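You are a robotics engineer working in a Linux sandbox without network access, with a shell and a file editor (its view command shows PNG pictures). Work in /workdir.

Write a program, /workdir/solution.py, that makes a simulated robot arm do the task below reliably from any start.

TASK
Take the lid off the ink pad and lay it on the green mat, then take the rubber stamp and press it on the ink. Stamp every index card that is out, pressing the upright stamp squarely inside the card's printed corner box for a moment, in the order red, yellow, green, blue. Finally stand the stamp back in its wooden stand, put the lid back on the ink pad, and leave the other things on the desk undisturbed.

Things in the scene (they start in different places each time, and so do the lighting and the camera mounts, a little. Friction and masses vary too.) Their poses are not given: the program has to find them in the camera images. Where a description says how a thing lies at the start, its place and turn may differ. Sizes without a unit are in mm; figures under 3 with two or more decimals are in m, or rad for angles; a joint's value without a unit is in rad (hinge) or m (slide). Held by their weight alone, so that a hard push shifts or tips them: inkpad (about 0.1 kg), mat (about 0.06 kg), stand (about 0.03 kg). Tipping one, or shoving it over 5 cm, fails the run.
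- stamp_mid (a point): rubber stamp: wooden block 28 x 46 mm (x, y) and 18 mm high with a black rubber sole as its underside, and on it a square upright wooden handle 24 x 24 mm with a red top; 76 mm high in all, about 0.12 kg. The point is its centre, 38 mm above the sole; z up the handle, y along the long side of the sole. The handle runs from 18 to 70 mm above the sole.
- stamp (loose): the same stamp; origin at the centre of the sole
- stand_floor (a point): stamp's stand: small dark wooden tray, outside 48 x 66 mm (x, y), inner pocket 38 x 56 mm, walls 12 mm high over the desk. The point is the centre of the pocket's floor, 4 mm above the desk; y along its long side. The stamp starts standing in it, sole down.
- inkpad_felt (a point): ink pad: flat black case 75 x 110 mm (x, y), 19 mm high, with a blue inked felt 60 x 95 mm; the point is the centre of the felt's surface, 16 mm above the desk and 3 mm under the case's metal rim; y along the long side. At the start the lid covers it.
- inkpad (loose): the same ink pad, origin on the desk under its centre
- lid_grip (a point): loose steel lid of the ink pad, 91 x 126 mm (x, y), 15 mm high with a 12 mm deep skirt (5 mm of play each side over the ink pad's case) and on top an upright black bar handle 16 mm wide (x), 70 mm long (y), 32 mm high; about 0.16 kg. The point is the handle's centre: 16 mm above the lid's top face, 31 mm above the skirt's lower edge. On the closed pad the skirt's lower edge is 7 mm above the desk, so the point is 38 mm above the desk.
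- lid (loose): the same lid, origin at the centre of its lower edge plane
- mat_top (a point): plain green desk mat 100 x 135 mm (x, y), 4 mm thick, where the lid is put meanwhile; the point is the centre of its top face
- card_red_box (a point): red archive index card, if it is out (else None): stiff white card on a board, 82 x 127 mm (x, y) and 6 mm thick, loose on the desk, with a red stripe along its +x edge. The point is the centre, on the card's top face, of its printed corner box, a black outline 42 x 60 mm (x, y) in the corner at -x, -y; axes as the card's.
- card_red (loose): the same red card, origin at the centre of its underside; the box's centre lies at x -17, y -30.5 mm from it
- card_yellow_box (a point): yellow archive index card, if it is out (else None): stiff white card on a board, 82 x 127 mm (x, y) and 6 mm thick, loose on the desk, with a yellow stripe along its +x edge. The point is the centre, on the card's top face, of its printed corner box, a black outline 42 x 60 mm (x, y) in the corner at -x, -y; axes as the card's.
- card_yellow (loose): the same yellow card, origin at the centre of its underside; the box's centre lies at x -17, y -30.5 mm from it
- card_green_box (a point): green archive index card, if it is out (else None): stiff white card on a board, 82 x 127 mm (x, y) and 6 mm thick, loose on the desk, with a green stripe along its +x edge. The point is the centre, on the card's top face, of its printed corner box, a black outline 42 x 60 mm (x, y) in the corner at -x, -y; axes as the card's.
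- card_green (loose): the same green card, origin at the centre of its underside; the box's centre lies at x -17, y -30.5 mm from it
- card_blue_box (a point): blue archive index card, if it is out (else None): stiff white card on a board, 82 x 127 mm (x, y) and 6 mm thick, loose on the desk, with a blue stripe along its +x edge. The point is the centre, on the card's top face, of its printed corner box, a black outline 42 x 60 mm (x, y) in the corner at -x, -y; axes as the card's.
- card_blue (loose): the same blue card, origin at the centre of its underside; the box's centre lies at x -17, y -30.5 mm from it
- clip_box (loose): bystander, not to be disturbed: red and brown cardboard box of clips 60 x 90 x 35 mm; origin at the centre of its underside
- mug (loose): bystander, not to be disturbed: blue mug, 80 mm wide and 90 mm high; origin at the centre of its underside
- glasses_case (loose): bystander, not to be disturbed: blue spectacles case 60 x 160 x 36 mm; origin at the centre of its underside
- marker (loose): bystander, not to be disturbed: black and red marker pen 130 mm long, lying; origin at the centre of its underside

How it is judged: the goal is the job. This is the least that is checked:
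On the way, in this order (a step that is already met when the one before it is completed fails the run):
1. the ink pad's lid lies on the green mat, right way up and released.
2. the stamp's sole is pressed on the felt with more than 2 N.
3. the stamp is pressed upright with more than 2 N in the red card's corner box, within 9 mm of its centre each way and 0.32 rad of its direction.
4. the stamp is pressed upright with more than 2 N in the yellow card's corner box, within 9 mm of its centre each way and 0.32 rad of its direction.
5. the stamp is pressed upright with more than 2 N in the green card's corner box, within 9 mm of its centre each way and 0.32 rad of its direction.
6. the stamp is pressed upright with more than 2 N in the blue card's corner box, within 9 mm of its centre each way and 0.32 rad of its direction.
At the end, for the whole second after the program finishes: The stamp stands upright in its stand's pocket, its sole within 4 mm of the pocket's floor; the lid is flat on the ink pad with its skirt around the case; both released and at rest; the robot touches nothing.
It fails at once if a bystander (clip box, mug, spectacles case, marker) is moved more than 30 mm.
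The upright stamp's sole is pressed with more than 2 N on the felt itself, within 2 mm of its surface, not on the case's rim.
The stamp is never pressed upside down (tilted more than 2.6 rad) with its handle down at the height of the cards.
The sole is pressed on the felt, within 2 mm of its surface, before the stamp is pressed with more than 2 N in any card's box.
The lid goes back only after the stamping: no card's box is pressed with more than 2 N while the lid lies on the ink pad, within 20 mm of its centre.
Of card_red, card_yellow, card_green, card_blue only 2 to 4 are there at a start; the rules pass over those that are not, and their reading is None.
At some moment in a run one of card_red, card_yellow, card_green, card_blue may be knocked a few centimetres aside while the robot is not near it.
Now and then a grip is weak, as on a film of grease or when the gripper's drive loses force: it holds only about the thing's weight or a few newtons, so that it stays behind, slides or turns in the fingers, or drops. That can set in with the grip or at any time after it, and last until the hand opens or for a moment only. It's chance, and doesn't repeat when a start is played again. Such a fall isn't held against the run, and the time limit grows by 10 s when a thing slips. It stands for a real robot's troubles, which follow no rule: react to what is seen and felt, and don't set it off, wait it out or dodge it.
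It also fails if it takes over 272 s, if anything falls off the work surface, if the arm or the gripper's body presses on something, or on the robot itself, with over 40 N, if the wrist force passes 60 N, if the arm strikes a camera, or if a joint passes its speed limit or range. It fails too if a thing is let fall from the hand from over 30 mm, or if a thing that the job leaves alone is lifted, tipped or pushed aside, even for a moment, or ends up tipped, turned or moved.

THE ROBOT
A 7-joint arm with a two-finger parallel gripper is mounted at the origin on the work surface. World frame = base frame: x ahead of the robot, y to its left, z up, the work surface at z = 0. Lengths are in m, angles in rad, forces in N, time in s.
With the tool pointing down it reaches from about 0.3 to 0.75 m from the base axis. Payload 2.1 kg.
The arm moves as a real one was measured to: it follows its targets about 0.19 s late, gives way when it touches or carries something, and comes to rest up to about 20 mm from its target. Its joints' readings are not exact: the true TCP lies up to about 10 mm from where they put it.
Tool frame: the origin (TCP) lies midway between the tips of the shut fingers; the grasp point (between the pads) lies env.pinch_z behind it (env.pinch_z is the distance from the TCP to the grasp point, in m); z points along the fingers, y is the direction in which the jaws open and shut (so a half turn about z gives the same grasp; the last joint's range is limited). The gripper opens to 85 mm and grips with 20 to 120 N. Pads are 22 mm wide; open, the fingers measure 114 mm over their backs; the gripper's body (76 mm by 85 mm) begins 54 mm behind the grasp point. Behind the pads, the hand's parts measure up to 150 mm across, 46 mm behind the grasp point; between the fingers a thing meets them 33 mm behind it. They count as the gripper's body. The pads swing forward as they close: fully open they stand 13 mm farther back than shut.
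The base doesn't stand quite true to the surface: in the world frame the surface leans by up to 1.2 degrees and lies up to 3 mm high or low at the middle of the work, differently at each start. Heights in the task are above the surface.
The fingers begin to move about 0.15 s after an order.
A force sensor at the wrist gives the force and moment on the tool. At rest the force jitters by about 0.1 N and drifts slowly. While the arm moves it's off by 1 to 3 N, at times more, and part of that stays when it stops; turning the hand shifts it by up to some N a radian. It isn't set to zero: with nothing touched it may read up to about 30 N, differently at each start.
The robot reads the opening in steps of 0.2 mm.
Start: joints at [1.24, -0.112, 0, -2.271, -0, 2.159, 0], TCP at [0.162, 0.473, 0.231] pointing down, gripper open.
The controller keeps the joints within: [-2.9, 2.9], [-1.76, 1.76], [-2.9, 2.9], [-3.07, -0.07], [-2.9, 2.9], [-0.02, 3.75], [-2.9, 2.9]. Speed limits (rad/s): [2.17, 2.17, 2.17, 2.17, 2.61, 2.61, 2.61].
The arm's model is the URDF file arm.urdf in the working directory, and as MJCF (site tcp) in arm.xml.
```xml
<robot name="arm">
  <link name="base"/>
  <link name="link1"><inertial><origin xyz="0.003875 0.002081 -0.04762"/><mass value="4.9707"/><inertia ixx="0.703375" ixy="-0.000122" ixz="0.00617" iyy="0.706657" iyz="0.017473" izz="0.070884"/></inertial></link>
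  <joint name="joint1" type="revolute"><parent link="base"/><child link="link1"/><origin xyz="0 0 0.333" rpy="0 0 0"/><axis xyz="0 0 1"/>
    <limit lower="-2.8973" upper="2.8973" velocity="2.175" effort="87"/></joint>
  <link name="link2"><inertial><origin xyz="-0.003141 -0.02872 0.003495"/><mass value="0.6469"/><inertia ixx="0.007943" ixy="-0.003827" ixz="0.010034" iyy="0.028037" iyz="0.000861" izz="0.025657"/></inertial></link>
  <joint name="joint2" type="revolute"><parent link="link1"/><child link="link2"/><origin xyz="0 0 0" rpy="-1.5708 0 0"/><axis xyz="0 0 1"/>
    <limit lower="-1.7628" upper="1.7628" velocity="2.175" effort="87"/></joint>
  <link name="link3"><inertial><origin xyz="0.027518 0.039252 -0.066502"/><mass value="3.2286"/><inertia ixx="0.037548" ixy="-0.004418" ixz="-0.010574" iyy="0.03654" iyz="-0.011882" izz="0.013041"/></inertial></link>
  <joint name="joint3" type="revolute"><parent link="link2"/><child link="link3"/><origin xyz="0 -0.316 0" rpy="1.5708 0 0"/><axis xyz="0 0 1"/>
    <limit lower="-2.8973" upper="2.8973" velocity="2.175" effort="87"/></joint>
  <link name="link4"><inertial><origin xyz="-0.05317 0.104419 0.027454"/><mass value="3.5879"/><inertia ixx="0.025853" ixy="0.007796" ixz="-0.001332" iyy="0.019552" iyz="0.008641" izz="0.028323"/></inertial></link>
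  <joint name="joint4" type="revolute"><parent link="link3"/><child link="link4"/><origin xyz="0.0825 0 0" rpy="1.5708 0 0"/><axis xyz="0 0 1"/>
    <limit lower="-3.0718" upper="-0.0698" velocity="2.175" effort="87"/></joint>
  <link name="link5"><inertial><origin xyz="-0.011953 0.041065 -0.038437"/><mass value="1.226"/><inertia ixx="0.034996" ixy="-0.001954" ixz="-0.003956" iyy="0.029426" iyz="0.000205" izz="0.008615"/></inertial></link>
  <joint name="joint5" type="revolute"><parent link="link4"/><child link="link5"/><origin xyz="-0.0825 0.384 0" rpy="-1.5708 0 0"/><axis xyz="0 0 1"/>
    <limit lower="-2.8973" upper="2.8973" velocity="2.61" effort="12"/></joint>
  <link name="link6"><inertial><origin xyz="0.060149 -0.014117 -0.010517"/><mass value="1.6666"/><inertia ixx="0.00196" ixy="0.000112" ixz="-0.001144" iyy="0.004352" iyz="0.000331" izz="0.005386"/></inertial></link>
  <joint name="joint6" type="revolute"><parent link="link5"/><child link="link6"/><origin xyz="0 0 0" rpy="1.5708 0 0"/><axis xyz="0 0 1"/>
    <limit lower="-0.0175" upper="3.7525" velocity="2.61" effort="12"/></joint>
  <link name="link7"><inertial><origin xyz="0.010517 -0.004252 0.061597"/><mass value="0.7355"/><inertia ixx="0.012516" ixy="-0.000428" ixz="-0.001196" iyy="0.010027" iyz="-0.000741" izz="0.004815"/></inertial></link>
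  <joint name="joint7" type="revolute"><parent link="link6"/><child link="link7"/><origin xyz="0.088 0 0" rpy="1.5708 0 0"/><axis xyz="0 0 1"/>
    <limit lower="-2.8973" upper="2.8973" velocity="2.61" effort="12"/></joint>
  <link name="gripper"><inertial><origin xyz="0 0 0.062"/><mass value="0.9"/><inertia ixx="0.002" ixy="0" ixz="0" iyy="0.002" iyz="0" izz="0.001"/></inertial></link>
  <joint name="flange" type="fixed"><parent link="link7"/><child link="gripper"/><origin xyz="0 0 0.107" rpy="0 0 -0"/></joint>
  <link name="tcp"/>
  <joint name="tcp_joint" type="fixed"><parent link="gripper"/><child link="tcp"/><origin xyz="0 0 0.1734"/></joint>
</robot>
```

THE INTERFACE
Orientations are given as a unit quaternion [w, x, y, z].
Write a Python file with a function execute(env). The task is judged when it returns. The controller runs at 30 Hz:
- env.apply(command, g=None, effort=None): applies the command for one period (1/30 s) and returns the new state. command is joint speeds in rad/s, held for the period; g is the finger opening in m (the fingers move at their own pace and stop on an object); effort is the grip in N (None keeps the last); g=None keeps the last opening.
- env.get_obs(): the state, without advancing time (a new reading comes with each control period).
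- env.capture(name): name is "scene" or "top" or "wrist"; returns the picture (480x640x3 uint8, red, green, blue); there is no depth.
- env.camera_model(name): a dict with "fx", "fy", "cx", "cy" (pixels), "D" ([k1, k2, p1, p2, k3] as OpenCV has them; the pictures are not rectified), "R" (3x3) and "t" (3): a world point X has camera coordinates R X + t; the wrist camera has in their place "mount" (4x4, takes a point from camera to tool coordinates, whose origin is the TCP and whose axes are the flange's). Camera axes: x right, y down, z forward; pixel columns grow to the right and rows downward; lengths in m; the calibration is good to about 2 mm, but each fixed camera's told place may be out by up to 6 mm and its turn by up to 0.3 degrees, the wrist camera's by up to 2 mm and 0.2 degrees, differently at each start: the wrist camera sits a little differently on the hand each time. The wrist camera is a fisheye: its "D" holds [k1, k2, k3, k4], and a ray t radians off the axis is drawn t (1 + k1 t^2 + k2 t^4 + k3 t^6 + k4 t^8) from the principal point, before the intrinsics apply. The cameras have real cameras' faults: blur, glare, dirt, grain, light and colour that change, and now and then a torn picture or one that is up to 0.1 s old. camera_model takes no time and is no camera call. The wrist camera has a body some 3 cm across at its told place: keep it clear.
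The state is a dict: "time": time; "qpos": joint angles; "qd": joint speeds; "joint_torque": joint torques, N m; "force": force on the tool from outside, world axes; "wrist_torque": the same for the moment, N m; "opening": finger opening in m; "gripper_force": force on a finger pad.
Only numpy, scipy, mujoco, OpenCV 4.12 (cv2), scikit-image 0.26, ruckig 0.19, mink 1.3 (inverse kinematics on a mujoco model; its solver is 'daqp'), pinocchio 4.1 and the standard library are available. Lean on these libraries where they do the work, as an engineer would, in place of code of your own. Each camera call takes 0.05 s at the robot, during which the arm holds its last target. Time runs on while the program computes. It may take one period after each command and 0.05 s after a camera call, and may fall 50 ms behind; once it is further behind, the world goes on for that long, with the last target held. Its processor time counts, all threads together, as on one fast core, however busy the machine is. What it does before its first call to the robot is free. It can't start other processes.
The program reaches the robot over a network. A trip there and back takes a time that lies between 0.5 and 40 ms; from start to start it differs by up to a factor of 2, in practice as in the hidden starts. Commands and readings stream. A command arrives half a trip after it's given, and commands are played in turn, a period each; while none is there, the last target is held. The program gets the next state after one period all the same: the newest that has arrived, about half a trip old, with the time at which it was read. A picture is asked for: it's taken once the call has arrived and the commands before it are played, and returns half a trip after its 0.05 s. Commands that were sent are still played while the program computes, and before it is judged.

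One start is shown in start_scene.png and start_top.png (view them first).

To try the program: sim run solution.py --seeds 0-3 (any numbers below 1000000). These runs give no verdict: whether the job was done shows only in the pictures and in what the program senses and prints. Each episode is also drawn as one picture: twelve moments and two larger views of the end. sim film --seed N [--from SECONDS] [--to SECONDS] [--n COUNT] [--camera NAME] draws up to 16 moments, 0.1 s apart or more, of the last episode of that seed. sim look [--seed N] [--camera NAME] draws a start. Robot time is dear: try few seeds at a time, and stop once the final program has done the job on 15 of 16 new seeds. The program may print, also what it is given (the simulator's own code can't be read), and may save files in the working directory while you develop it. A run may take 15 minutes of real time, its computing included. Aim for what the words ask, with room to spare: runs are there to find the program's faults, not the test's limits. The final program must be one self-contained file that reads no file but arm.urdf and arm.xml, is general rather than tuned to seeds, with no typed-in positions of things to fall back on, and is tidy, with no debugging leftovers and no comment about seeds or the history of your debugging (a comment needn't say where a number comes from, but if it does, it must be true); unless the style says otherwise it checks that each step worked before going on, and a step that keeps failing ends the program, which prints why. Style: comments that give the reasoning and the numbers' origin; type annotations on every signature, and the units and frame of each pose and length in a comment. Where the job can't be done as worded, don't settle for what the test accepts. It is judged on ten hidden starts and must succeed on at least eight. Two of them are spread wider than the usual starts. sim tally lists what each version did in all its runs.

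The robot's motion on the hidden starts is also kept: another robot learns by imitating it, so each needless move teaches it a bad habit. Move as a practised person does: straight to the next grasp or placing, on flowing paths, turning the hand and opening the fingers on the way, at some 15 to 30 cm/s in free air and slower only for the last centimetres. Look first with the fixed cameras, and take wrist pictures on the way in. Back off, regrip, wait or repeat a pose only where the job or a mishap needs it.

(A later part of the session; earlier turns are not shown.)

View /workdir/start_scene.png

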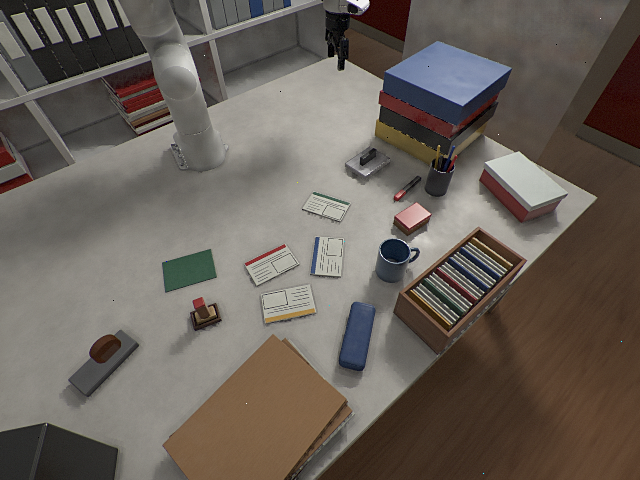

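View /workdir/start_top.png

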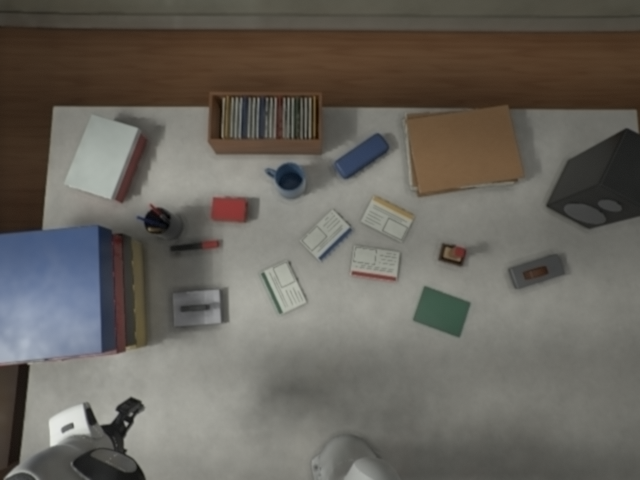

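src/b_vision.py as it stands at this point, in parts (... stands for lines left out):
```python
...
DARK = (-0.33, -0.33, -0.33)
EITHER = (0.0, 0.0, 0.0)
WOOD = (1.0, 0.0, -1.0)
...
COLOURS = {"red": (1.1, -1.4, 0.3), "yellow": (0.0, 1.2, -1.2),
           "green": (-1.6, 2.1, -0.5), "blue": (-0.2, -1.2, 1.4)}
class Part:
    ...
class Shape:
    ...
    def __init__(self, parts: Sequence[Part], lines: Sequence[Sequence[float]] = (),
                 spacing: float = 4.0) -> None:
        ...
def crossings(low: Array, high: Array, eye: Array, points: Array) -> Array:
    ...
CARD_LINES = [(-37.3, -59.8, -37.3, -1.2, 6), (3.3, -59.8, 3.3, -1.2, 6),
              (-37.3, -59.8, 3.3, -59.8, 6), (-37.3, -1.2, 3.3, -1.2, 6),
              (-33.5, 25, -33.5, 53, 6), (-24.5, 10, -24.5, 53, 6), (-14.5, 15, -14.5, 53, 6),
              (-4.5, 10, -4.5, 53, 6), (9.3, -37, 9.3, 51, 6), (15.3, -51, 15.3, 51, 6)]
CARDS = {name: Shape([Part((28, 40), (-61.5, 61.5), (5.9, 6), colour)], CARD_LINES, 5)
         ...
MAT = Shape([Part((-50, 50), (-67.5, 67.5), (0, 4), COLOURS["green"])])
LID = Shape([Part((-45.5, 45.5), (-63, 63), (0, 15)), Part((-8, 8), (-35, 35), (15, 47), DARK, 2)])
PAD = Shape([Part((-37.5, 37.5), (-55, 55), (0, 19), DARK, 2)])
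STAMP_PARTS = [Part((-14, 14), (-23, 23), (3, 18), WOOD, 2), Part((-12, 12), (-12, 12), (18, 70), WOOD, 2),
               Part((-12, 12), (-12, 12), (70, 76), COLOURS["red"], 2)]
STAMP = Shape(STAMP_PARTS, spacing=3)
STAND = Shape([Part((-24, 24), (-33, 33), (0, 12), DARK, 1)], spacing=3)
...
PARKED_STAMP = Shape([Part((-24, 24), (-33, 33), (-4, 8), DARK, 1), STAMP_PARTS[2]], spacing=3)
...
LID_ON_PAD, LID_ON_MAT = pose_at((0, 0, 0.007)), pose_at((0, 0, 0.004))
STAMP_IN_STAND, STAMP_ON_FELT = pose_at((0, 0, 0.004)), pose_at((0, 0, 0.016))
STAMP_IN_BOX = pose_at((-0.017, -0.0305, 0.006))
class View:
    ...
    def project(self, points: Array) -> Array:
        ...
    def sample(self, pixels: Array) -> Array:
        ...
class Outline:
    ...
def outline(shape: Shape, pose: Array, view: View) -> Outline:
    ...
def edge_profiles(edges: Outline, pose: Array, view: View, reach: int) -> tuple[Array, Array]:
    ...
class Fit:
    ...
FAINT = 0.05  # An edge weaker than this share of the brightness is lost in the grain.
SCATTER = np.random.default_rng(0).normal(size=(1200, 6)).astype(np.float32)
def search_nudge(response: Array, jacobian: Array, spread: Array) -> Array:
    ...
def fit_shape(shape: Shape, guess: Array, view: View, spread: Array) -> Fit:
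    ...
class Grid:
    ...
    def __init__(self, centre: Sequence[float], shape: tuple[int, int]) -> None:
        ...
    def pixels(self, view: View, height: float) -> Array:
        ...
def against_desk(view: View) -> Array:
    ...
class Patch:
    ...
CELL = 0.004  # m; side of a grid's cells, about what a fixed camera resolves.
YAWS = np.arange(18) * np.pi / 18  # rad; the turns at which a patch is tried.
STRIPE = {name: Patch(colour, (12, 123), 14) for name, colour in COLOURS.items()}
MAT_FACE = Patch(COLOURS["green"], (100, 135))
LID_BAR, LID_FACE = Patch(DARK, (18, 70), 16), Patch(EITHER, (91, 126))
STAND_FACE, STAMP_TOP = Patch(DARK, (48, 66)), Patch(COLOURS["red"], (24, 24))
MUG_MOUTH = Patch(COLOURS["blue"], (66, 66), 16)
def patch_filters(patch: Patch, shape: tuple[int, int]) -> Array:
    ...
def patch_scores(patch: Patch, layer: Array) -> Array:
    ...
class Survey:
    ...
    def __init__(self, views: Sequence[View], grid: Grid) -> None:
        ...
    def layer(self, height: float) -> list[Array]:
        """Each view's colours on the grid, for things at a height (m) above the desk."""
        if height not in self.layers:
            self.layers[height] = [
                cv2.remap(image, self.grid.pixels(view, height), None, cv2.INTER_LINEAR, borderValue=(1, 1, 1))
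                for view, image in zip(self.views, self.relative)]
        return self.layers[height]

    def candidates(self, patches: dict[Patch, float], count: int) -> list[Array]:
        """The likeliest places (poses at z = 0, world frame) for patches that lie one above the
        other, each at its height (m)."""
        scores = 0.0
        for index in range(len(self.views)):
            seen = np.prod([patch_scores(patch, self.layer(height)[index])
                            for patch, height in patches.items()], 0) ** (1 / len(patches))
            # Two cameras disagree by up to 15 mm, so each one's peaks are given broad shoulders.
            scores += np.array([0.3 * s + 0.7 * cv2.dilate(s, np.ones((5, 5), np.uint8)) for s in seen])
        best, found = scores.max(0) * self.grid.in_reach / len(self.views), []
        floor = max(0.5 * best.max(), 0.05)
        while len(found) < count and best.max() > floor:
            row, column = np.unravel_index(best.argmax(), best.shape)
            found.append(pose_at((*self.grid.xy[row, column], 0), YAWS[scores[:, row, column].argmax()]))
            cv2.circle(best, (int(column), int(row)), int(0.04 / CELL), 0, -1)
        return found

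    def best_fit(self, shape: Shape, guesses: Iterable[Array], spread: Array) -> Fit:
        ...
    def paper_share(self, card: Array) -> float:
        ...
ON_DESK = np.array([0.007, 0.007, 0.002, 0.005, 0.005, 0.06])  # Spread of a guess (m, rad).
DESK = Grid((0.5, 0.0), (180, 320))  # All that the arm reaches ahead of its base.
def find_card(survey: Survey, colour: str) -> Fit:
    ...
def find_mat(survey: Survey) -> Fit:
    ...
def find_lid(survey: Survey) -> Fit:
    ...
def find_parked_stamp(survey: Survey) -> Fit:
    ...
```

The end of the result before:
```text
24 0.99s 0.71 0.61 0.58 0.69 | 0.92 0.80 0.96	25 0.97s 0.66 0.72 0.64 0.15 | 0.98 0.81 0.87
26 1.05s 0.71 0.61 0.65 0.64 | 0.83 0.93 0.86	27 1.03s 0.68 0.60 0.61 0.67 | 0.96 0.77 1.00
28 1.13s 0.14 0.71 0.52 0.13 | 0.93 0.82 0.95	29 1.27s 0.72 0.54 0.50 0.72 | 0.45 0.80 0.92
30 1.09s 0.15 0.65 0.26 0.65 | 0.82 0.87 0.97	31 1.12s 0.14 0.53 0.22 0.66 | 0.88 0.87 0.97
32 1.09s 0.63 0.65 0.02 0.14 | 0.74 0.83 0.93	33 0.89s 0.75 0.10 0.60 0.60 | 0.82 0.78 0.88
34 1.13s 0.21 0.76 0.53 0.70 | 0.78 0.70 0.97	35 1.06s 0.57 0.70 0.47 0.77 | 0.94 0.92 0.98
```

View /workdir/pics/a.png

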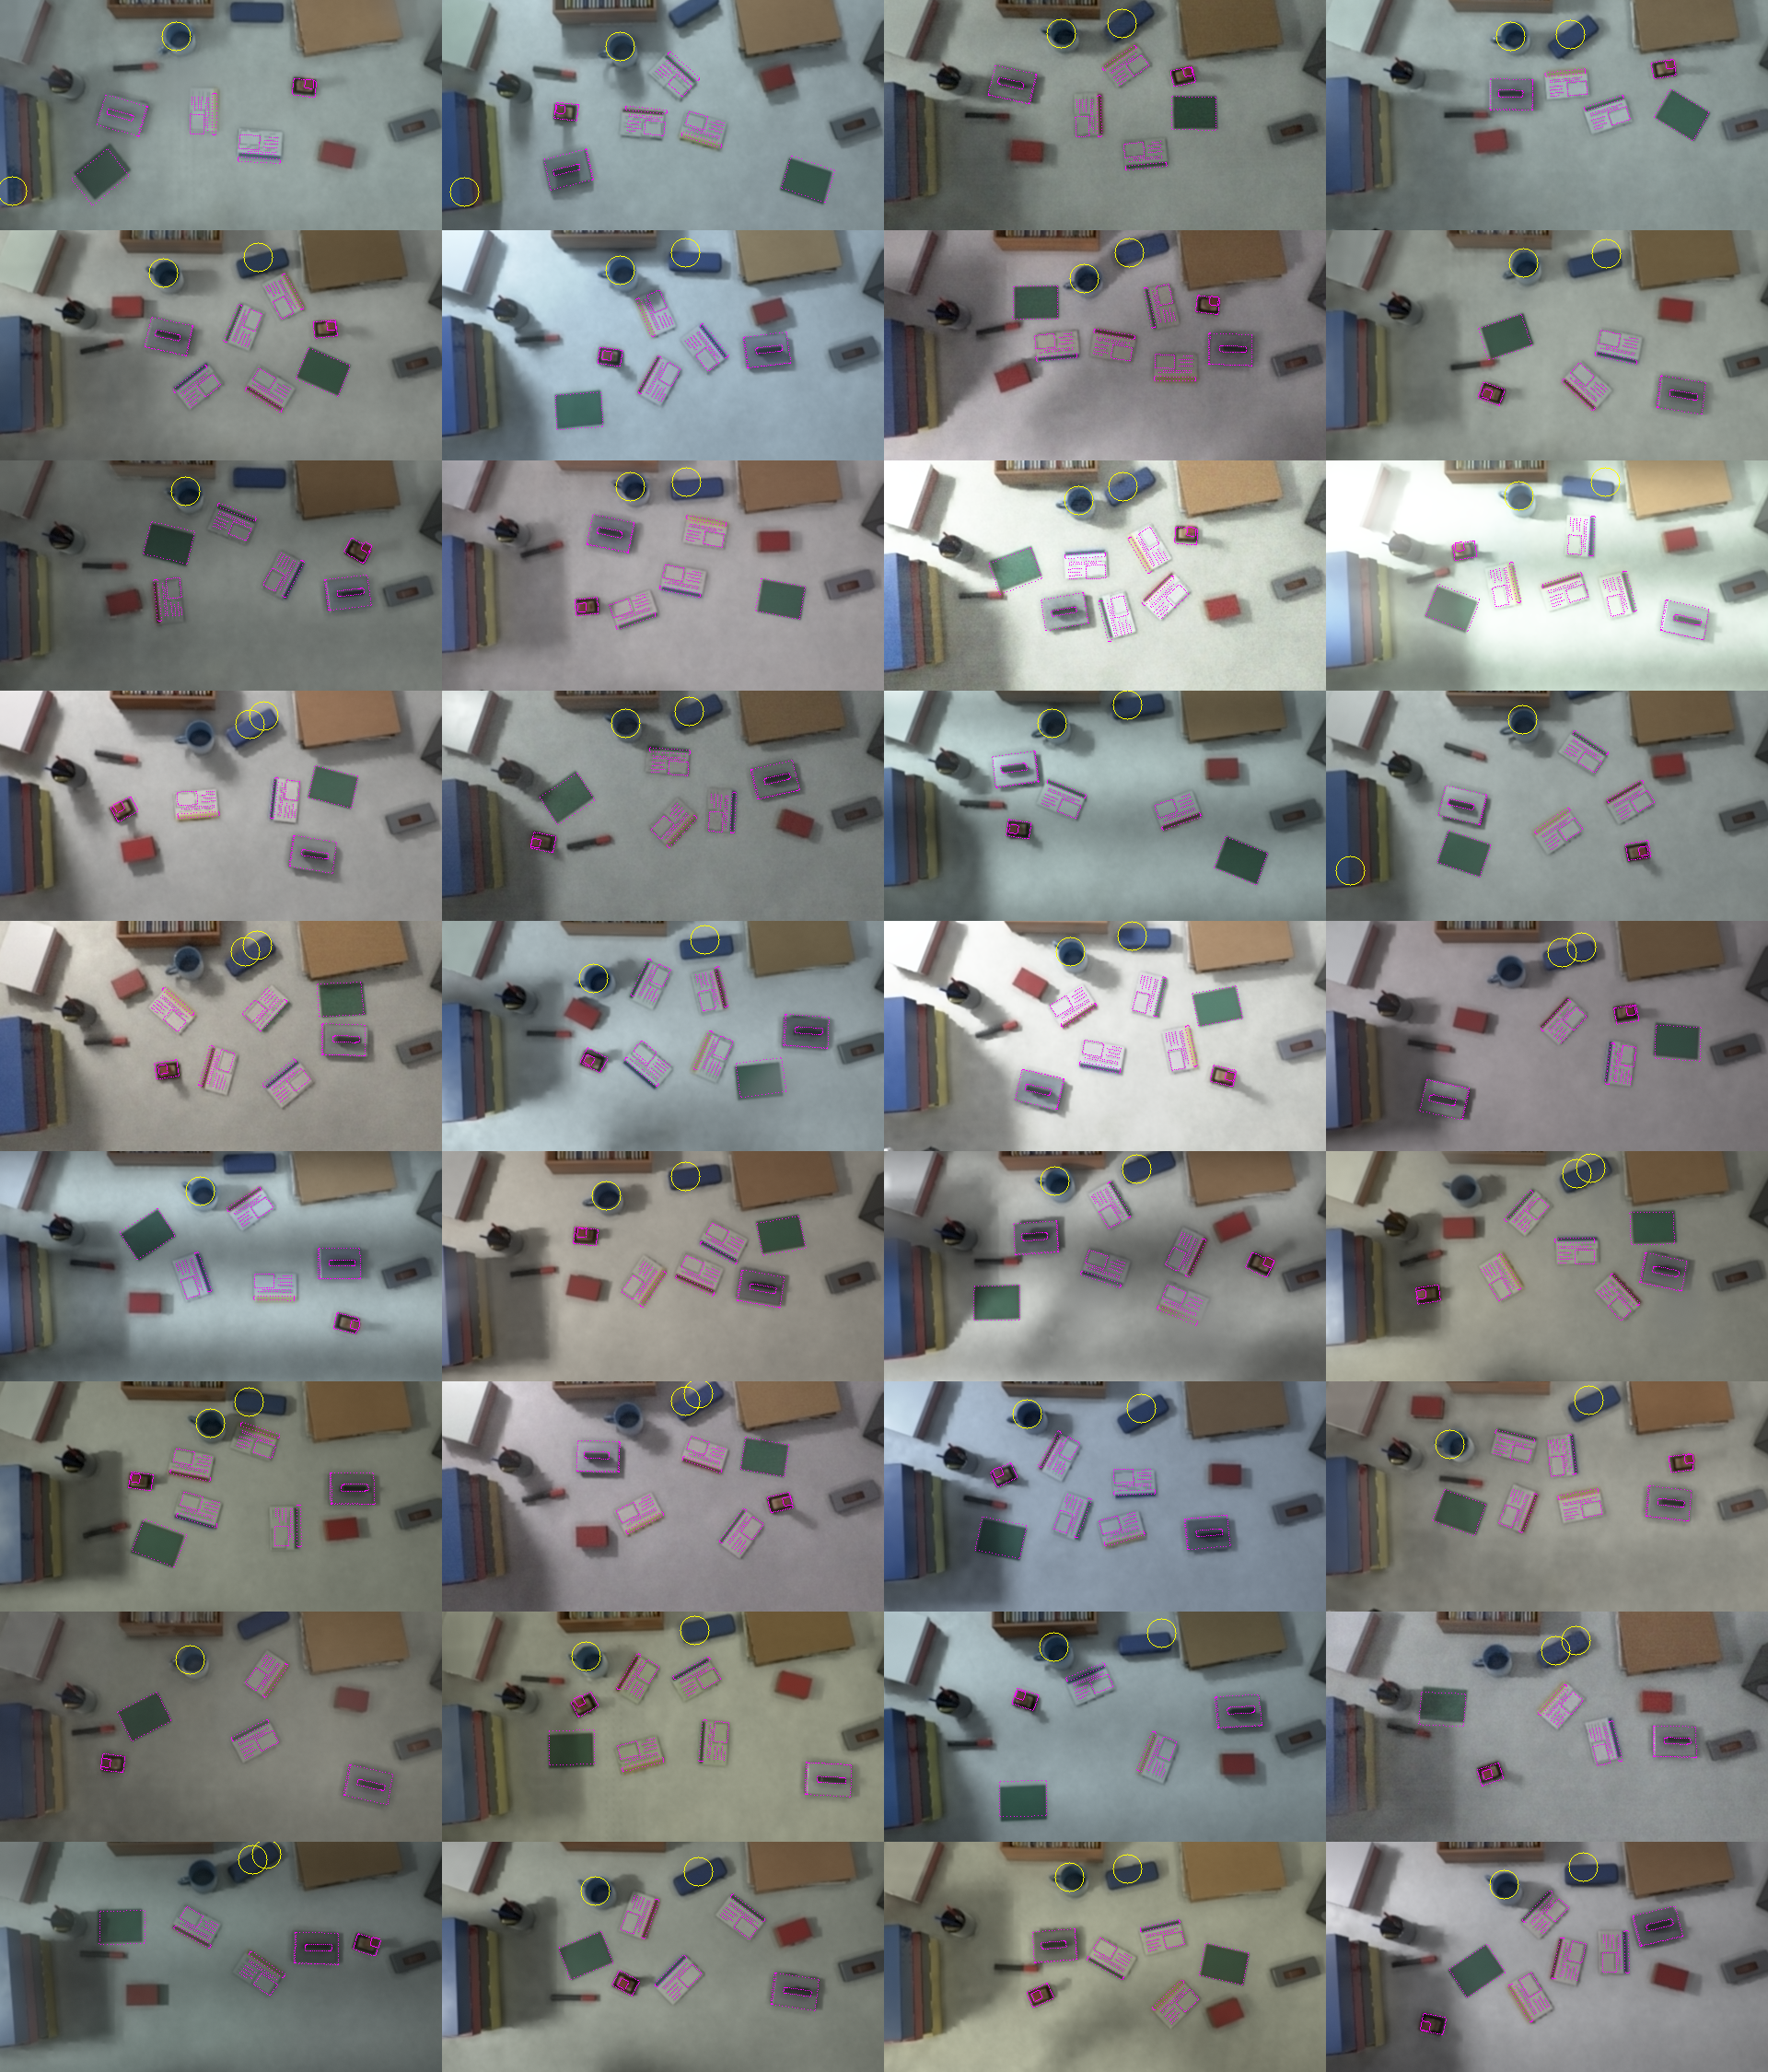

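```bash
cd /workdir; sed -i 's/count: int) -> list\[Array\]:/count: int, share: float = 0.5) -> list[Array]:/; s/floor = max(0.5 \* best.max(), 0.05)/floor = max(share * best.max(), 0.05)/; s/other, each at its height (m)\."""/other, each at its height (m). None scores less than that share of the best."""/' src/b_vision.py
cat > src/c_arm.py <<'E'
# ----------------------------------------------------------------------------------------- arm

PERIOD = 1 / 30
POINT_DOWN = turn("x", np.pi)
JOINT_SPEEDS = 0.9 * np.array([2.17] * 4 + [2.61] * 3)  # rad/s; the limits, with margin.
READY = np.array([0, 0.2, 0, -2.1, 0, 2.3, 0])  # rad; an elbow-up posture for the IK to lean to.
CRUISE, CLIMB, TURN_RATE = 0.28, 0.20, 1.5  # m/s across, m/s up or down, rad/s.

# The joints are softly sprung to their targets and have dry friction. These figures were tuned on
# a model fitted to a recorded move, and cut the error at rest from some 7 mm to about 1 mm.
LEAD, LEAD_SQUARED = 0.16, 0.016  # s and s^2; the target runs ahead by speed and by acceleration.
STICTION = np.array([0.005, 0.010, 0.005, 0.012, 0.008, 0.017, 0.013])  # rad of lead to break away.
STIFFEN, DAMP, SETTLE = 1.2, 0.1, 2.0  # Feedback gains: 1, s and 1/s.
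DEAD_TICKS = 2  # Periods before a new target shows in the readings.


def coordinates(tool: Array, near_yaw: float) -> Array:
    """A tool pose (world frame) as x, y, z (m), yaw, pitch, roll (rad); the angles are zero when it
    points down with its x axis ahead, and the yaw is within half a turn of near_yaw."""
    yaw, pitch, roll = Rotation.from_matrix((tool @ POINT_DOWN)[:3, :3]).as_euler("ZYX")
    return np.r_[tool[:3, 3], near_yaw + (yaw - near_yaw + np.pi) % (2 * np.pi) - np.pi, pitch, roll]


def tool_pose(values: Array) -> Array:
    """The tool pose (world frame) that has those coordinates."""
    pose = pose_at(values[:3])
    pose[:3, :3] = Rotation.from_euler("ZYX", values[3:]).as_matrix()
    return pose @ POINT_DOWN


class Kinematics:
    """Forward and inverse kinematics of the TCP."""

    def __init__(self) -> None:
        self.model = mujoco.MjModel.from_xml_path("arm.xml")
        self.configuration = mink.Configuration(self.model)
        self.reach = mink.FrameTask("tcp", "site", position_cost=1.0, orientation_cost=0.5)
        # The spare joint is settled by keeping joint 3 near zero, so a pose always gets the same
        # joint angles, and with them the same error: what was picked up goes back where it was.
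        self.posture = mink.PostureTask(self.model, cost=np.array([0, 0, 0.01, 0, 0, 0, 0]), gain=0.2)
        self.posture.set_target(READY)
        self.limits = [mink.ConfigurationLimit(self.model, min_distance_from_limits=0.06)]

    def forward(self, joints: Array) -> Array:
        """Tool pose (world frame) at joint angles (rad)."""
        self.configuration.update(joints)
        return self.configuration.get_transform_frame_to_world("tcp", "site").as_matrix()

    def inverse(self, tool: Array, joints: Array, steps: int = 2) -> Array:
        """Joint angles (rad) near those given for a tool pose (world frame)."""
        self.configuration.update(joints)
        self.reach.set_target(mink.SE3.from_matrix(tool))
        for _ in range(steps):
            move = mink.solve_ik(self.configuration, [self.reach, self.posture], 1.0, "daqp",
                                 damping=1e-5, limits=self.limits)
            self.configuration.integrate_inplace(move, 1.0)
        return self.configuration.q.copy()


class Glide:
    """Jerk-limited motion of some coordinates towards a target that may change at any time."""

    def __init__(self, position: Array, acceleration: Sequence[float]) -> None:
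        """position is in m or rad, acceleration in the same per s^2."""
        count = len(position)
        self.planner, self.path = ruckig.Ruckig(count), ruckig.Trajectory(count)
        self.state = ruckig.InputParameter(count)
        self.state.synchronization = ruckig.Synchronization.Phase  # Straight lines where it can.
        self.state.max_acceleration = list(acceleration)
        self.state.max_jerk = [6 * a for a in acceleration]
        self.halt(position)

    def halt(self, position: Array) -> None:
        """Start afresh, at rest at position (m or rad)."""
        self.state.current_position = list(position)
        self.state.current_velocity = self.state.current_acceleration = [0.0] * len(position)

    def advance(self, target: Array, speeds: Sequence[float], duration: float, as_speed: bool = False) -> Array:
        """Position (m or rad) after a duration (s); as_speed makes the target a velocity."""
        state = self.state
        state.control_interface = ruckig.ControlInterface.Velocity if as_speed else ruckig.ControlInterface.Position
        state.target_position = list(target)
        state.target_velocity = list(target * as_speed)
        state.max_velocity = list(speeds)
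        try:
            self.planner.calculate(state, self.path)
        except ruckig.RuckigError:  # Rounding can defeat it next to the target; coast this once.
            return np.array(state.current_position)
        state.current_position, state.current_velocity, state.current_acceleration = self.path.at_time(duration)
        return np.array(state.current_position)


class Arm:
    """Steers the TCP along smooth paths, works the fingers and takes pictures."""

    def __init__(self, env: Any, kinematics: Kinematics) -> None:
        self.env, self.kinematics = env, kinematics
        self.obs = env.get_obs()
        self.wrist = env.camera_model("wrist")
        joints = np.array(self.obs["qpos"])
        self.aim = coordinates(kinematics.forward(joints), joints[0] - joints[6])  # Where it should be.
        self.across = Glide(self.aim[[0, 1, 3, 4, 5]], [0.6, 0.6, 3.5, 2.0, 2.0])
        self.vertical = Glide(self.aim[2:3], [0.9])
        self.plan = deque([(joints, np.zeros(7))] * (DEAD_TICKS + 1), DEAD_TICKS + 1)  # Angles, speeds.
        self.sent, self.trim = joints.copy(), np.zeros(7)  # The controller's target; integral term.
        self.clock = self.obs["time"] - PERIOD
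        self.forces = deque([self.obs["force"][2]], 9)  # Recent upward force, N.
        self.opening, self.effort = 0.085, 60.0  # Orders to the fingers, m and N.

    @property
    def tool(self) -> Array:
        """Tool pose (world frame) by the joint readings."""
        return self.kinematics.forward(self.obs["qpos"])

    def step(self, target: Array, sink: float | None = None, touching: bool = False) -> None:
        """Move for one period towards target (tool coordinates). With sink, go down at that speed
        (m/s) whatever the target's height."""
        # Going by the clock makes up for the time that pictures take.
        duration = float(np.clip(self.obs["time"] - self.clock, PERIOD, 3 * PERIOD))
        self.clock = self.obs["time"]
        heading = np.abs(unit(target[:2] - self.aim[:2])).max()
        speeds = [CRUISE * max(heading, 0.7)] * 2 + [TURN_RATE, 0.8, 0.8]
        self.aim[[0, 1, 3, 4, 5]] = self.across.advance(target[[0, 1, 3, 4, 5]], speeds, duration)
        height = target[2:3] if sink is None else np.array([-sink])
        self.aim[2] = self.vertical.advance(height, [CLIMB], duration, sink is not None)[0]

        last_joints, last_speed = self.plan[-1]
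        joints = self.kinematics.inverse(tool_pose(self.aim), last_joints)
        speed = (joints - last_joints) / duration
        acceleration = np.clip((speed - last_speed) / duration, -5, 5)
        self.plan.append((joints, speed))
        due_joints, due_speed = self.plan[0]
        error = due_joints - self.obs["qpos"]
        if not touching and np.abs(speed).max() < 0.25:
            self.trim = np.clip(self.trim + SETTLE * PERIOD * np.clip(error, -0.004, 0.004), -0.03, 0.03)
        wanted = (joints + LEAD * speed + LEAD_SQUARED * acceleration
                  + STICTION * np.tanh((speed + 0.12 * acceleration) / 0.02)
                  + STIFFEN * np.clip(error, -0.06, 0.06) + DAMP * (due_speed - self.obs["qd"]) + self.trim)
        wanted = np.clip(wanted, *(self.kinematics.model.jnt_range + (0.03, -0.03)).T)
        command = np.clip((wanted - self.sent) / PERIOD, -JOINT_SPEEDS, JOINT_SPEEDS)
        self.sent += command * PERIOD
        self.obs = self.env.apply(command, self.opening, self.effort)
        self.forces.append(self.obs["force"][2])

    def fixed_view(self, name: str) -> View:
        """A picture from the 'top' or the 'scene' camera."""
        model, world_to_camera = self.env.camera_model(name), np.eye(4)
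        world_to_camera[:3, :3], world_to_camera[:3, 3] = model["R"], model["t"]
        view = View(np.float32(self.env.capture(name)), model, np.linalg.inv(world_to_camera))
        self.obs = self.env.get_obs()
        return view

    def wrist_view(self) -> tuple[View, Array, Array]:
        """A wrist picture, with the tool's pose (world frame) and its velocity (m/s and rad/s,
        world axes) at that moment."""
        image = np.float32(self.env.capture("wrist"))
        self.obs = self.env.get_obs()
        joints, speed = self.obs["qpos"], self.obs["qd"]
        tool = self.kinematics.forward(joints - PICTURE_AGE * speed)
        velocity = difference(self.kinematics.forward(joints), tool) / PICTURE_AGE
        screens = [(tool, *hand_boxes(self.obs["opening"]))]
        return View(image, self.wrist, tool @ self.wrist["mount"], screens), tool, velocity


PICTURE_AGE = 0.05


def hand_boxes(opening: float) -> tuple[Array, Array]:
    """Low and high corners (m, tool frame) of boxes that cover the hand at an opening (m)."""
    half = opening / 2 / MM
    boxes = [((-38, -45, -200), (38, 45, -66)), ((-20, -75, -130), (20, 75, -58))]
    for side in (-1, 1):
        for x, inner, outer, z in ((12, half - 1, half + 10, (-45, 0)), (9, half, half + 17, (-45, -14)),
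                                   (20, half - 2, half + 36, (-80, -42))):
            y = sorted((side * inner, side * outer))
            boxes.append(((-x, y[0], z[0]), (x, y[1], z[1])))
    low, high = np.moveaxis(np.array(boxes) * MM, 1, 0)
    return low, high


E
cat > src/d_job.py <<'E'
# ----------------------------------------------------------------------------------------- job

class GripLost(Exception):
    """The thing has left the fingers, or never got between them."""


@dataclass
class Thing:
    """A thing on the desk and what is known of its pose."""
    name: str
    shape: Shape
    pose: Array  # World frame as the joint readings have it, which is what the hand must go by.
    covariance: Array = field(default_factory=lambda: np.diag(FROM_AFAR ** 2))  # Of a nudge.
    seen_from: Array | None = None  # TCP position (m, world frame) at the last wrist fit.
    width: float = 0.0  # m across its handle, if it has one.
    grasp_height: float = 0.0  # m from its origin up to the grasp point.

    @property
    def height(self) -> float:
        """m from its origin to its top."""
        return float(self.shape.high[:, 2].max())


FROM_AFAR = np.array([0.009, 0.009, 0.007, 0.015, 0.015, 0.05])  # Spread of a fixed camera's find.
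TOUCH_SPEED = 0.03  # m/s
TRIES = 4


def levelled(pose: Array) -> Array:
    """The pose (world frame) without its tilt."""
    return pose_at(pose[:3, 3], yaw_of(pose))


class Job:
    """The whole task, step by step."""

    def __init__(self, env: Any) -> None:
        kinematics = Kinematics()
        for patch in (*STRIPE.values(), MAT_FACE, LID_BAR, LID_FACE, STAND_FACE, STAMP_TOP, MUG_MOUTH):
            patch_filters(patch, DESK.shape)  # Computing is free until the first call to the robot.
        self.arm = Arm(env, kinematics)
        self.pinch = env.pinch_z
        self.load = None
        self.held = np.eye(4)
        self.free_height = 0.0
        self.home_yaw = self.arm.aim[3]
        self.survey_desk()

    def survey(self) -> Survey:
        return Survey([self.arm.fixed_view("top"), self.arm.fixed_view("scene")], DESK)

    def survey_desk(self) -> None:
        for _ in range(TRIES):
            survey = self.survey()
            lid, mat, stamp = find_lid(survey), find_mat(survey), find_parked_stamp(survey)
            cards = {colour: find_card(survey, colour) for colour in COLOURS}
            self.cards = {colour: Thing(f"{colour} card", CARDS[colour], levelled(fit.pose))
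                          for colour, fit in cards.items() if fit.support > 0.37}
            if min(lid.support, stamp.support) > 0.5 and mat.support > 0.3 and len(self.cards) >= 2:
                break
        else:
            raise JobFailed("the fixed cameras do not show the lid, the mat, the stamp and two cards")
        self.lid = Thing("lid", LID, levelled(lid.pose), width=0.016, grasp_height=0.040)
        self.stamp = Thing("stamp", PARKED_STAMP, levelled(stamp.pose), width=0.024, grasp_height=0.053)
        self.mat = Thing("mat", MAT, levelled(mat.pose))
        self.mugs = survey.candidates({MUG_MOUTH: 0.075}, 6, 0.3)

    def look(self, thing: Thing) -> float:
        view, tool, velocity = self.arm.wrist_view()
        if self.load:
            hold = fit_shape(self.load.shape, tool @ self.held, view, np.array([.003, .003, .003, .03, .03, .03]))
            LOG('held', self.load, hold, view, tool, velocity, self.held)
            view.screens.append((tool @ self.held, self.load.shape.low - 0.002, self.load.shape.high + 0.002))
        covariance = thing.covariance.copy()
        if thing.seen_from is not None:
            covariance += np.diag([(0.02 * norm(tool[:3, 3] - thing.seen_from)) ** 2] * 3 + [0] * 3)
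        drift = np.r_[velocity[:3] + np.cross(velocity[3:], thing.pose[:3, 3] - tool[:3, 3]), velocity[3:]]
        timing = 0.03 ** 2 * np.outer(drift, drift)
        spread = np.sqrt(np.diag(covariance + timing) + np.array([.003, .003, .003, .015, .015, .02]) ** 2)
        fit = fit_shape(thing.shape, thing.pose, view, spread)
        LOG('look', thing, fit, view, tool, velocity, thing.pose)
        if fit.support < 0.5:
            return np.inf
        noise = fit.covariance + timing + np.diag([0.0005 ** 2] * 3 + [0.005 ** 2] * 3)
        gain = covariance @ np.linalg.inv(covariance + noise)
        surprise = difference(fit.pose, thing.pose)
        thing.pose = nudged(thing.pose, gain @ surprise)
        thing.covariance = covariance - gain @ covariance
        thing.seen_from = tool[:3, 3]
        return norm(surprise[:2])

    def step(self, target: Array, sink: float | None = None, touching: bool = False) -> None:
        self.arm.step(target, sink, touching)
        if self.load and self.arm.obs["opening"] < self.load.width - 0.005:
            raise GripLost

    def choose(self, base: Array, tool_of: Callable[[Array], Array], thrift: float) -> tuple[Array, float]:
        options = []
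        for half_turn in (np.eye(4), turn("z", np.pi)):
            tool = tool_of(base @ half_turn)
            bearing = np.arctan2(tool[1, 3], tool[0, 3])
            yaw = coordinates(tool, bearing)[3]
            cost = abs(yaw - self.home_yaw) + thrift * abs(yaw - self.arm.aim[3]) + 100 * (abs(yaw - bearing) > 2.7)
            options.append((cost, half_turn, yaw))
        return min(options, key=lambda option: option[0])[1:]

    def clear_height(self, start: Array, end: Array) -> float:
        radius, below = 0.05, 0.0
        if self.load:
            radius = max(radius, norm(self.load.shape.high[:, :2].max(0)))
            below = self.held[2, 3]
        obstacles = [(mug[:2, 3], 0.06, 0.09) for mug in self.mugs]
        obstacles += [(t.pose[:2, 3], 0.045, t.height + 0.005) for t in (self.lid, self.stamp) if t is not self.load]
        way, length, top = unit(end - start), norm(end - start), 0.036
        for centre, size, height in obstacles:
            along = (centre - start) @ way
            aside = norm(centre - start - np.clip(along, 0, length) * way)
            if -0.04 < along < length + 0.04 and aside < size + radius:
                top = max(top, height)
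        return top + 0.02 + below

    def approach(self, thing: Thing, goal: Callable[[], Array], gate: float, looks: Sequence[float], insist: bool) -> None:
        arm, pending, last_look, surprise, misses = self.arm, list(looks), -np.inf, np.inf, 0
        leaving, start = True, arm.aim.copy()
        while True:
            target = goal()
            here, goal_z = arm.aim[:2], target[2]
            away = max(norm(target[:2] - here), 0.1 * np.abs(target[3:] - arm.aim[3:]).max())
            desk = thing.pose[2, 3] - 0.004
            cruise = max(desk + self.clear_height(here, target[:2]), goal_z + gate + 0.02)
            if away > 0.025:
                target[2] = max(cruise, min(start[2], cruise + 0.45 * (away - 0.05)))
            else:
                target[2] = goal_z + gate
            if leaving:
                ahead = here + min(0.05, away) * unit(target[:2] - here)
                leaving = arm.aim[2] < max(self.free_height, desk + self.clear_height(here, ahead) - 0.04) and away > 0.025
                if leaving:
                    target = np.r_[start[:2], max(target[2], self.free_height + 0.01), start[3:]]
            due = away < pending[0] if pending else insist and surprise > 0.004 and away < 0.01
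            if due and not leaving and arm.obs["time"] > last_look + 0.2:
                pending = pending[1:]
                surprise, last_look = self.look(thing), arm.obs["time"]
                misses += 1
                if misses > 14:
                    raise JobFailed(f"the wrist camera cannot make out the {thing.name}")
            elif not pending and (surprise <= 0.004 or not insist) and away < 0.002 and norm(arm.tool[:2, 3] - target[:2]) < 0.004:
                return
            self.step(target)

    def pick(self, thing: Thing) -> None:
        arm = self.arm
        grasp = pose_at((0, 0, thing.grasp_height - self.pinch), np.pi / 2) @ POINT_DOWN
        half_turn, yaw = self.choose(levelled(thing.pose), lambda pose: pose @ grasp, 0.0)
        handle = pose_at((0, 0, thing.grasp_height))

        def upright() -> Array:
            return levelled(thing.pose @ handle) @ np.linalg.inv(handle)

        def goal() -> Array:
            return coordinates(upright() @ half_turn @ grasp, yaw)

        arm.opening = thing.width + 0.028
        self.approach(thing, goal, thing.height - thing.grasp_height + self.pinch - 0.005, (0.07, 0.01), True)
        target, deadline = goal(), None
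        while deadline is None or arm.obs["time"] < deadline:
            if deadline is None and arm.aim[2] < target[2] + 0.003:
                arm.opening, deadline = 0.0, arm.obs["time"] + 1.2
            self.step(target)
            if deadline and arm.obs["gripper_force"] > 15 and arm.obs["opening"] < thing.width + 0.004:
                break
        LOG('grip', thing, arm.obs, (arm.tool[:3, 3] - target[:3]))
        thing.pose = upright()
        self.held = np.linalg.inv(arm.tool) @ thing.pose
        self.load, self.free_height = thing, arm.aim[2] + 0.014
        self.held = np.linalg.inv(half_turn @ grasp) 
        self.held[[0, 2], 3] = (np.linalg.inv(arm.tool) @ thing.pose)[[0, 2], 3]
        thing.pose = arm.tool @ self.held

    def bear_down(self, target: Array, slow: float, force: float, dwell: float) -> float:
        arm, zero, held_for, felt = self.arm, None, 0.0, False
        while held_for < dwell:
            gap = arm.aim[2] - target[2]
            if zero is None and (gap < slow or arm.forces[-1] > np.median(arm.forces) + 5):
                zero = np.median(arm.forces)
            push = 0.0 if zero is None else arm.forces[-1] - zero
            if zero is None:
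                sink = min(np.sqrt(TOUCH_SPEED ** 2 + 2 * 0.2 * (gap - slow)), 0.12)
            else:
                sink = np.clip(TOUCH_SPEED * (1 - push / force), -0.01, TOUCH_SPEED)
            held_for = held_for + PERIOD if push > 0.55 * force else 0.0
            if gap < -0.03:
                break
            self.step(target, sink, push > 2)
        tool = arm.tool
        LOG('touch', push, tool[:3, 3] - target[:3])
        arm.aim[2] = tool[2, 3]
        arm.vertical.halt(arm.aim[2:3])
        return tool[2, 3] - target[2]

    def bring(self, thing: Thing, seat: Array, rim: float, force: float, dwell: float, looks=(0.09, 0.012), insist=True, thrift=0.0) -> float:
        def tool_of(pose: Array) -> Array:
            return pose @ np.linalg.inv(self.held)
        half_turn, yaw = self.choose(levelled(thing.pose @ seat), tool_of, thrift)

        def goal() -> Array:
            return coordinates(tool_of(levelled(thing.pose @ seat) @ half_turn), yaw)

        self.approach(thing, goal, rim + 0.012, looks, insist)
        error = self.bear_down(goal(), rim + 0.006, force, dwell)
        self.free_height = self.arm.aim[2] + rim + 0.006
        return error

    def release(self) -> None:
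        arm, thing = self.arm, self.load
        thing.pose = levelled(arm.tool @ self.held)
        thing.covariance, thing.seen_from = np.diag(np.array([.002, .002, .001, .015, .015, .02]) ** 2), arm.tool[:3, 3]
        self.load, arm.opening, target = None, thing.width + 0.028, arm.aim.copy()
        while arm.obs["opening"] < thing.width + 0.004:
            self.step(target)
        self.free_height = thing.pose[2, 3] + thing.height

    def run(self) -> None:
        self.pick(self.lid)
        self.home_yaw = self.arm.aim[3]
        home = self.lid.pose @ np.linalg.inv(LID_ON_PAD)
        self.pad = Thing("ink pad", PAD, home, self.lid.covariance + np.diag(np.array([.002, .002, .001, 0, 0, .02]) ** 2), self.lid.seen_from)
        self.bring(self.mat, LID_ON_MAT, 0.003, 6, 0.06, (0.2, 0.12, 0.05), False)
        self.release()
        self.pick(self.stamp)
        self.stamp.shape = STAMP
        self.stand = Thing("stand", STAND, self.stamp.pose @ np.linalg.inv(STAMP_IN_STAND), self.stamp.covariance + np.diag(np.array([.002, .002, .001, 0, 0, .02]) ** 2), self.stamp.seen_from)
        self.bring(self.pad, STAMP_ON_FELT, 0.003, 8, 0.3)
        for card in self.cards.values():
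            self.bring(card, STAMP_IN_BOX, 0.0, 8, 0.3, thrift=1.5)
        self.bring(self.stand, STAMP_IN_STAND, 0.008, 6, 0.06)
        self.release()
        self.pick(self.lid)
        LOG('pad', difference(self.pad.pose, home))
        self.pad.pose = home
        self.bring(self.pad, LID_ON_PAD, 0.012, 6, 0.06, (0.2, 0.12, 0.05), False)
        self.release()
        target = self.arm.aim + np.r_[0, 0, 0.07, 0, 0, 0]
        while self.arm.aim[2] < target[2] - 0.001:
            self.step(target)
        self.look(self.lid)


def execute(env: Any) -> None:
    """Do the job, or print why it could not be done."""
    try:
        Job(env).run()
    except JobFailed as reason:
        print(f"Stopped: {reason}.")
E
cat > harness.py <<'E'

# ---- dev harness
import pickle, os, traceback, time as _t, copy as _c
np.set_printoptions(linewidth=220,suppress=True,precision=1)
EV=[];TR=[];_J=[None]
def LOG(kind,*a):
    t=_J[0].t
    if kind in('look','held'):
        th,fit,view,tool,vel,prior=a
        EV.append(dict(kind=kind,t=t,name=th.name,parked=th.shape is PARKED_STAMP,pose=fit.pose,sup=fit.support,cov=fit.covariance,raw=_J[0].last,cam=view.pose,screens=list(view.screens),tool=tool,vel=vel,prior=prior.copy()))
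        d=difference(np.linalg.inv(tool)@fit.pose,prior) if kind=='held' else difference(fit.pose,prior)
        print('%.2f'%t,kind,th.name,'%.2f'%fit.support,d*1e3,'v',(vel[:3]*1e3).round())
    elif kind=='grip': print('%.2f'%t,kind,a[0].name,a[1]['opening'],a[1]['gripper_force'],a[2]*1e3)
    else: print('%.2f'%t,kind,*[x*1e3 if isinstance(x,np.ndarray) else x for x in a])
class Rec:
    def __init__(s,e): s.e=e;s.t=0;s.pinch_z=e.pinch_z;s.last=None;s.pics=[]
    def get_obs(s): o=s.e.get_obs();s.t=o['time'];return o
    def camera_model(s,n): return s.e.camera_model(n)
    def capture(s,n):
        a=s.e.get_obs();im=s.e.capture(n);s.last=(n,a,im,s.e.get_obs());s.pics.append(s.last);return im
    def apply(s,c,g=None,effort=None):
        o=s.e.apply(c,g,effort);s.t=o['time'];TR.append(dict(o,g=g,aim=_A[0].aim.copy()));return o
_A=[None];_i=Arm.__init__
def _init(s,*a): _A[0]=s;_i(s,*a)
Arm.__init__=_init
_ex=execute
def execute(env):
    r=_J[0]=Rec(env)
    try: _ex(r)
    except Exception: print(traceback.format_exc())
    k='%d'%(abs(r.pics[0][1]['force'][0])*1e6);print('KEY',k)
    pickle.dump(dict(ev=EV,tr=TR,pics=r.pics,cams={n:env.camera_model(n) for n in('top','scene','wrist')}),open('runs/k%s.pkl'%k,'wb'))
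E
cat > go.sh <<'E'
#!/bin/bash
# usage: go.sh seeds [extra harness]
mkdir -p runs; cat src/[a-d]_*.py harness.py $2 > dev.py
sim run dev.py --seeds $1 > last.txt 2>&1
python - <<'P'
import re,os
t=open('last.txt').read()
for b in re.split(r'(?m)^(?=seed \d+: )',t):
    s=re.match(r'seed (\d+)',b);k=re.search(r'KEY (\d+)',b)
    if s and k: os.rename(f'runs/k{k[1]}.pkl',f'runs/{s[1]}.pkl');open(f'runs/{s[1]}.txt','w').write(b)
P
E
chmod +x go.sh; time ./go.sh 4; cat last.txt
```

```text
seed 4: ran (38.26 s, 0.79 s of it while the program computed)
  peaks (forces smoothed over 0.04 s; joint_speed as a share of its limit): {'wrist_N': 11.52, 'joint_speed': 0.77}
  printed:
    2.51 look lid 0.72 [ 15.8  -4.3   0.8  -8.1 -17.1  37.1] v [ 198. -118. -121.]
    2.86 look lid 0.29 [ 1.4 -7.1 -0.5 -0.5 -5.1 -8.6] v [124. -51.  27.]
    3.14 look lid 0.45 [-2.5 -5.7 -4.1  4.1  4.2 -2.3] v [  22.    0. -182.]
    3.43 look lid 0.52 [ 0.8 -5.  -0.  -4.1  2.4 -2.7] v [19. 29. 65.]
    3.72 look lid 0.26 [-1.5 -1.3 -2.1  1.2  2.6 -0.5] v [ 35. -38.  10.]
    4.00 look lid 0.52 [-1.3 -0.6 -1.9 -2.9  2.2 -3. ] v [-6. 11. -1.]
    4.77 grip lid 0.01482 60.28859496116638 [1.8 0.6 2. ]
    6.38 held lid 0.62 [ -0.3  -0.2  -0.9 -24.3  13.2 -10.7] v [ -48. -261.    2.]
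    6.38 look mat 1.00 [ 18.8 -17.7   2.1  -0.3  -0.8  13.1] v [ -48. -261.    2.]
    6.71 held lid 0.59 [ 0.8 -0.4  1.3 -2.  25.4  4. ] v [ -30. -366.  171.]
    6.71 look mat 0.88 [-5.6 -7.8  0.3 -6.5  0.8 10.1] v [ -30. -366.  171.]
    6.99 held lid 0.62 [ 0.4  1.8 -0.1 21.9 12.5  4.5] v [ -89. -282.   16.]
    6.99 look mat 1.00 [-5.2  4.7  0.6 -0.7  0.9 -3. ] v [ -89. -282.   16.]
    7.99 touch 4.414859252138717 [0.4 0.2 4.5]
    9.07 look stamp 0.86 [  8.5  -5.3  -1.3 -16.3  -2.1   1.5] v [242. -20.  41.]
    9.43 look stamp 0.93 [  7.3  -2.7  -0.8  -6.8 -19.2  11.1] v [133. -26.  -1.]
    9.68 look stamp 0.84 [  0.3  -1.6   2.9  -0.1   6.1 -14.2] v [ -48.    2. -192.]
    10.68 grip stamp 0.0234 58.838932514190674 [0.4 0.4 1.9]
    12.70 held stamp 0.95 [-0.7  0.6 -0.7 -4.6 -0.2 -0.4] v [ -8. 268.  -0.]
    12.70 look ink pad 0.00 [0. 0. 0. 0. 0. 0.] v [ -8. 268.  -0.]
    13.05 held stamp 0.96 [-2.1  0.6  0.1 12.7 -4.8  2.1] v [ -7. 151.   2.]
    13.05 look ink pad 0.87 [-1.7  3.4  1.6 -1.3  0.1 -5.2] v [ -7. 151.   2.]
    14.38 touch 6.9261929832078994 [-0.1 -0.5 -5.3]
    15.81 held stamp 0.95 [-0.8  0.8 -1.  -5.4 -0.6  0.7] v [-132. -239.   -4.]
    15.81 look red card 0.83 [ 13.9 -15.8   5.2  -2.6  -4.7  29.3] v [-132. -239.   -4.]
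    16.19 held stamp 1.00 [-0.6  0.5 -0.   1.  -0.2 -1.2] v [  44. -104.   23.]
    16.19 look red card 1.00 [-3.3  0.6  0.8 -0.4 -2.4 19.2] v [  44. -104.   23.]
    17.59 touch 8.091184661500515 [ 0.4 -0.  -5.8]
    18.61 held stamp 0.97 [-0.7  0.6 -0.8  5.7 -1.7 -3.5] v [216. -35. -28.]
    18.61 look yellow card 0.71 [10.9 -5.1  3.8 -3.3  0.2 46.1] v [216. -35. -28.]
    19.02 held stamp 0.91 [-0.5  0.5 -0.3 -3.2  1.6 -2.4] v [ 69. -69. -48.]
    19.02 look yellow card 0.74 [ 4.7 -6.4  0.1  0.2  1.1  8.8] v [ 69. -69. -48.]
    19.28 held stamp 0.96 [-0.6  0.7 -0.3  1.8  0.9 -3.7] v [  -1.    7. -154.]
    19.28 look yellow card 1.00 [ -2.8  -1.2  -2.1   1.6  -1.8 -11. ] v [  -1.    7. -154.]
    20.68 touch 6.5137778469403695 [ 0.5  0.4 -6.8]
    21.33 held stamp 0.93 [-0.5  0.7 -0.3 10.9 -3.1  1.6] v [-110.  211.  -59.]
    21.33 look green card 0.98 [  7.2 -16.3  -2.8  -9.5   3.7  27.8] v [-110.  211.  -59.]
    21.92 held stamp 0.89 [-0.4  0.7  0.1  7.  -2.6  0.5] v [-81.  85. -62.]
    21.92 look green card 1.00 [ 4.7 -4.3  5.6 -1.2  3.1  6.3] v [-81.  85. -62.]
    22.18 held stamp 0.85 [-0.6  0.5  0.1  1.5  1.  -1.8] v [ 36. -50. -71.]
    22.18 look green card 1.00 [ 2.9 -4.5  0.4 -3.7 -4.8 42.2] v [ 36. -50. -71.]
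    22.46 held stamp 0.88 [-0.6  0.6 -0.5 -0.   0.4 -4.6] v [21. -4. 65.]
    22.46 look green card 1.00 [-2.2  0.7  2.  -2.2  0.7  8.8] v [21. -4. 65.]
    23.39 touch 6.258657003077711 [ 0.4  0.5 -2.8]
    24.57 held stamp 0.96 [-0.8  1.  -0.2 -0.7 -1.2 -0.8] v [-234.  139.  -15.]
    24.57 look blue card 0.47 [  7.8 -10.3   1.1  -2.7   0.7  35.3] v [-234.  139.  -15.]
    24.93 held stamp 0.97 [-0.8  0.5  0.1 11.9 -4.5  3. ] v [-119.  124.  -26.]
    24.93 look blue card 0.67 [11.1 -7.   3.5 -5.2  2.  34.3] v [-119.  124.  -26.]
    25.22 held stamp 0.91 [-0.8  0.8  0.3  0.8 -0.3 -0.6] v [ -18.  -16. -152.]
    25.22 look blue card 1.00 [ 6.  -5.8 -0.7 -6.5 -0.4  9. ] v [ -18.  -16. -152.]
    25.50 held stamp 0.96 [-0.9  0.9 -0.1  5.3 -3.4  1.3] v [ 96. -33.  96.]
    25.50 look blue card 1.00 [-1.4  2.2  0.6 -2.2  3.7 -9.6] v [ 96. -33.  96.]
    26.40 touch 8.19854978380026 [-0.4 -0.4 -4.2]
    28.28 held stamp 0.96 [-0.7  0.6 -0.7  1.3 -0.4 -3.1] v [  90. -207.    9.]
    28.28 look stand 1.00 [ 7.2 -2.1  5.6 -2.4  0.2 -2.8] v [  90. -207.    9.]
    28.83 held stamp 0.96 [-0.9  0.6 -1.   8.6 -2.9 -1.2] v [ 84. -39. -24.]
    28.83 look stand 1.00 [-0.5 -0.8 -1.1 -0.9  0.6  0.4] v [ 84. -39. -24.]
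    30.00 touch 4.702034234461813 [ 0.8  1.  -3.7]
    31.23 look lid 0.70 [  6.4  -7.9   3.    0.4   9.7 -16.7] v [-275.   22.    9.]
    31.54 look lid 0.84 [ 2.3  0.9  4.4 -0.9 -8.3 -4.6] v [-198.   16. -168.]
    32.44 grip lid 0.01482 60.63173174858093 [ 0.5 -0.6  0.8]
    32.44 pad [-1.5  0.6  0.7 -0.3  0.5 -4.2]
    34.09 held lid 0.69 [  4.3   0.3   1.9 -31.5  22.1  -4. ] v [ 55. 262.  -5.]
    34.09 look ink pad 0.00 [0. 0. 0. 0. 0. 0.] v [ 55. 262.  -5.]
    34.41 held lid 0.59 [  3.7   0.5  -0.2 -15.9  10.2  -2.8] v [ 69. 357.  14.]
    34.41 look ink pad 0.00 [0. 0. 0. 0. 0. 0.] v [ 69. 357.  14.]
    34.70 held lid 0.62 [  3.8   0.5   1.  -34.9  12.3 -10.5] v [ 97. 254.  23.]
    34.70 look ink pad 0.00 [0. 0. 0. 0. 0. 0.] v [ 97. 254.  23.]
    35.97 touch 5.075907429152309 [0.1 0.5 3.6]
    36.88 look lid 0.77 [ 4.7  1.8 -1.1  0.7  7.1 23.3] v [ -67.  -27. -122.]
    KEY 7815951
seed 4 drawn, picture: /workdir/pics/film_38_4.png
1 run

real	1m27.116s
user	0m0.098s
sys	0m0.042s
```

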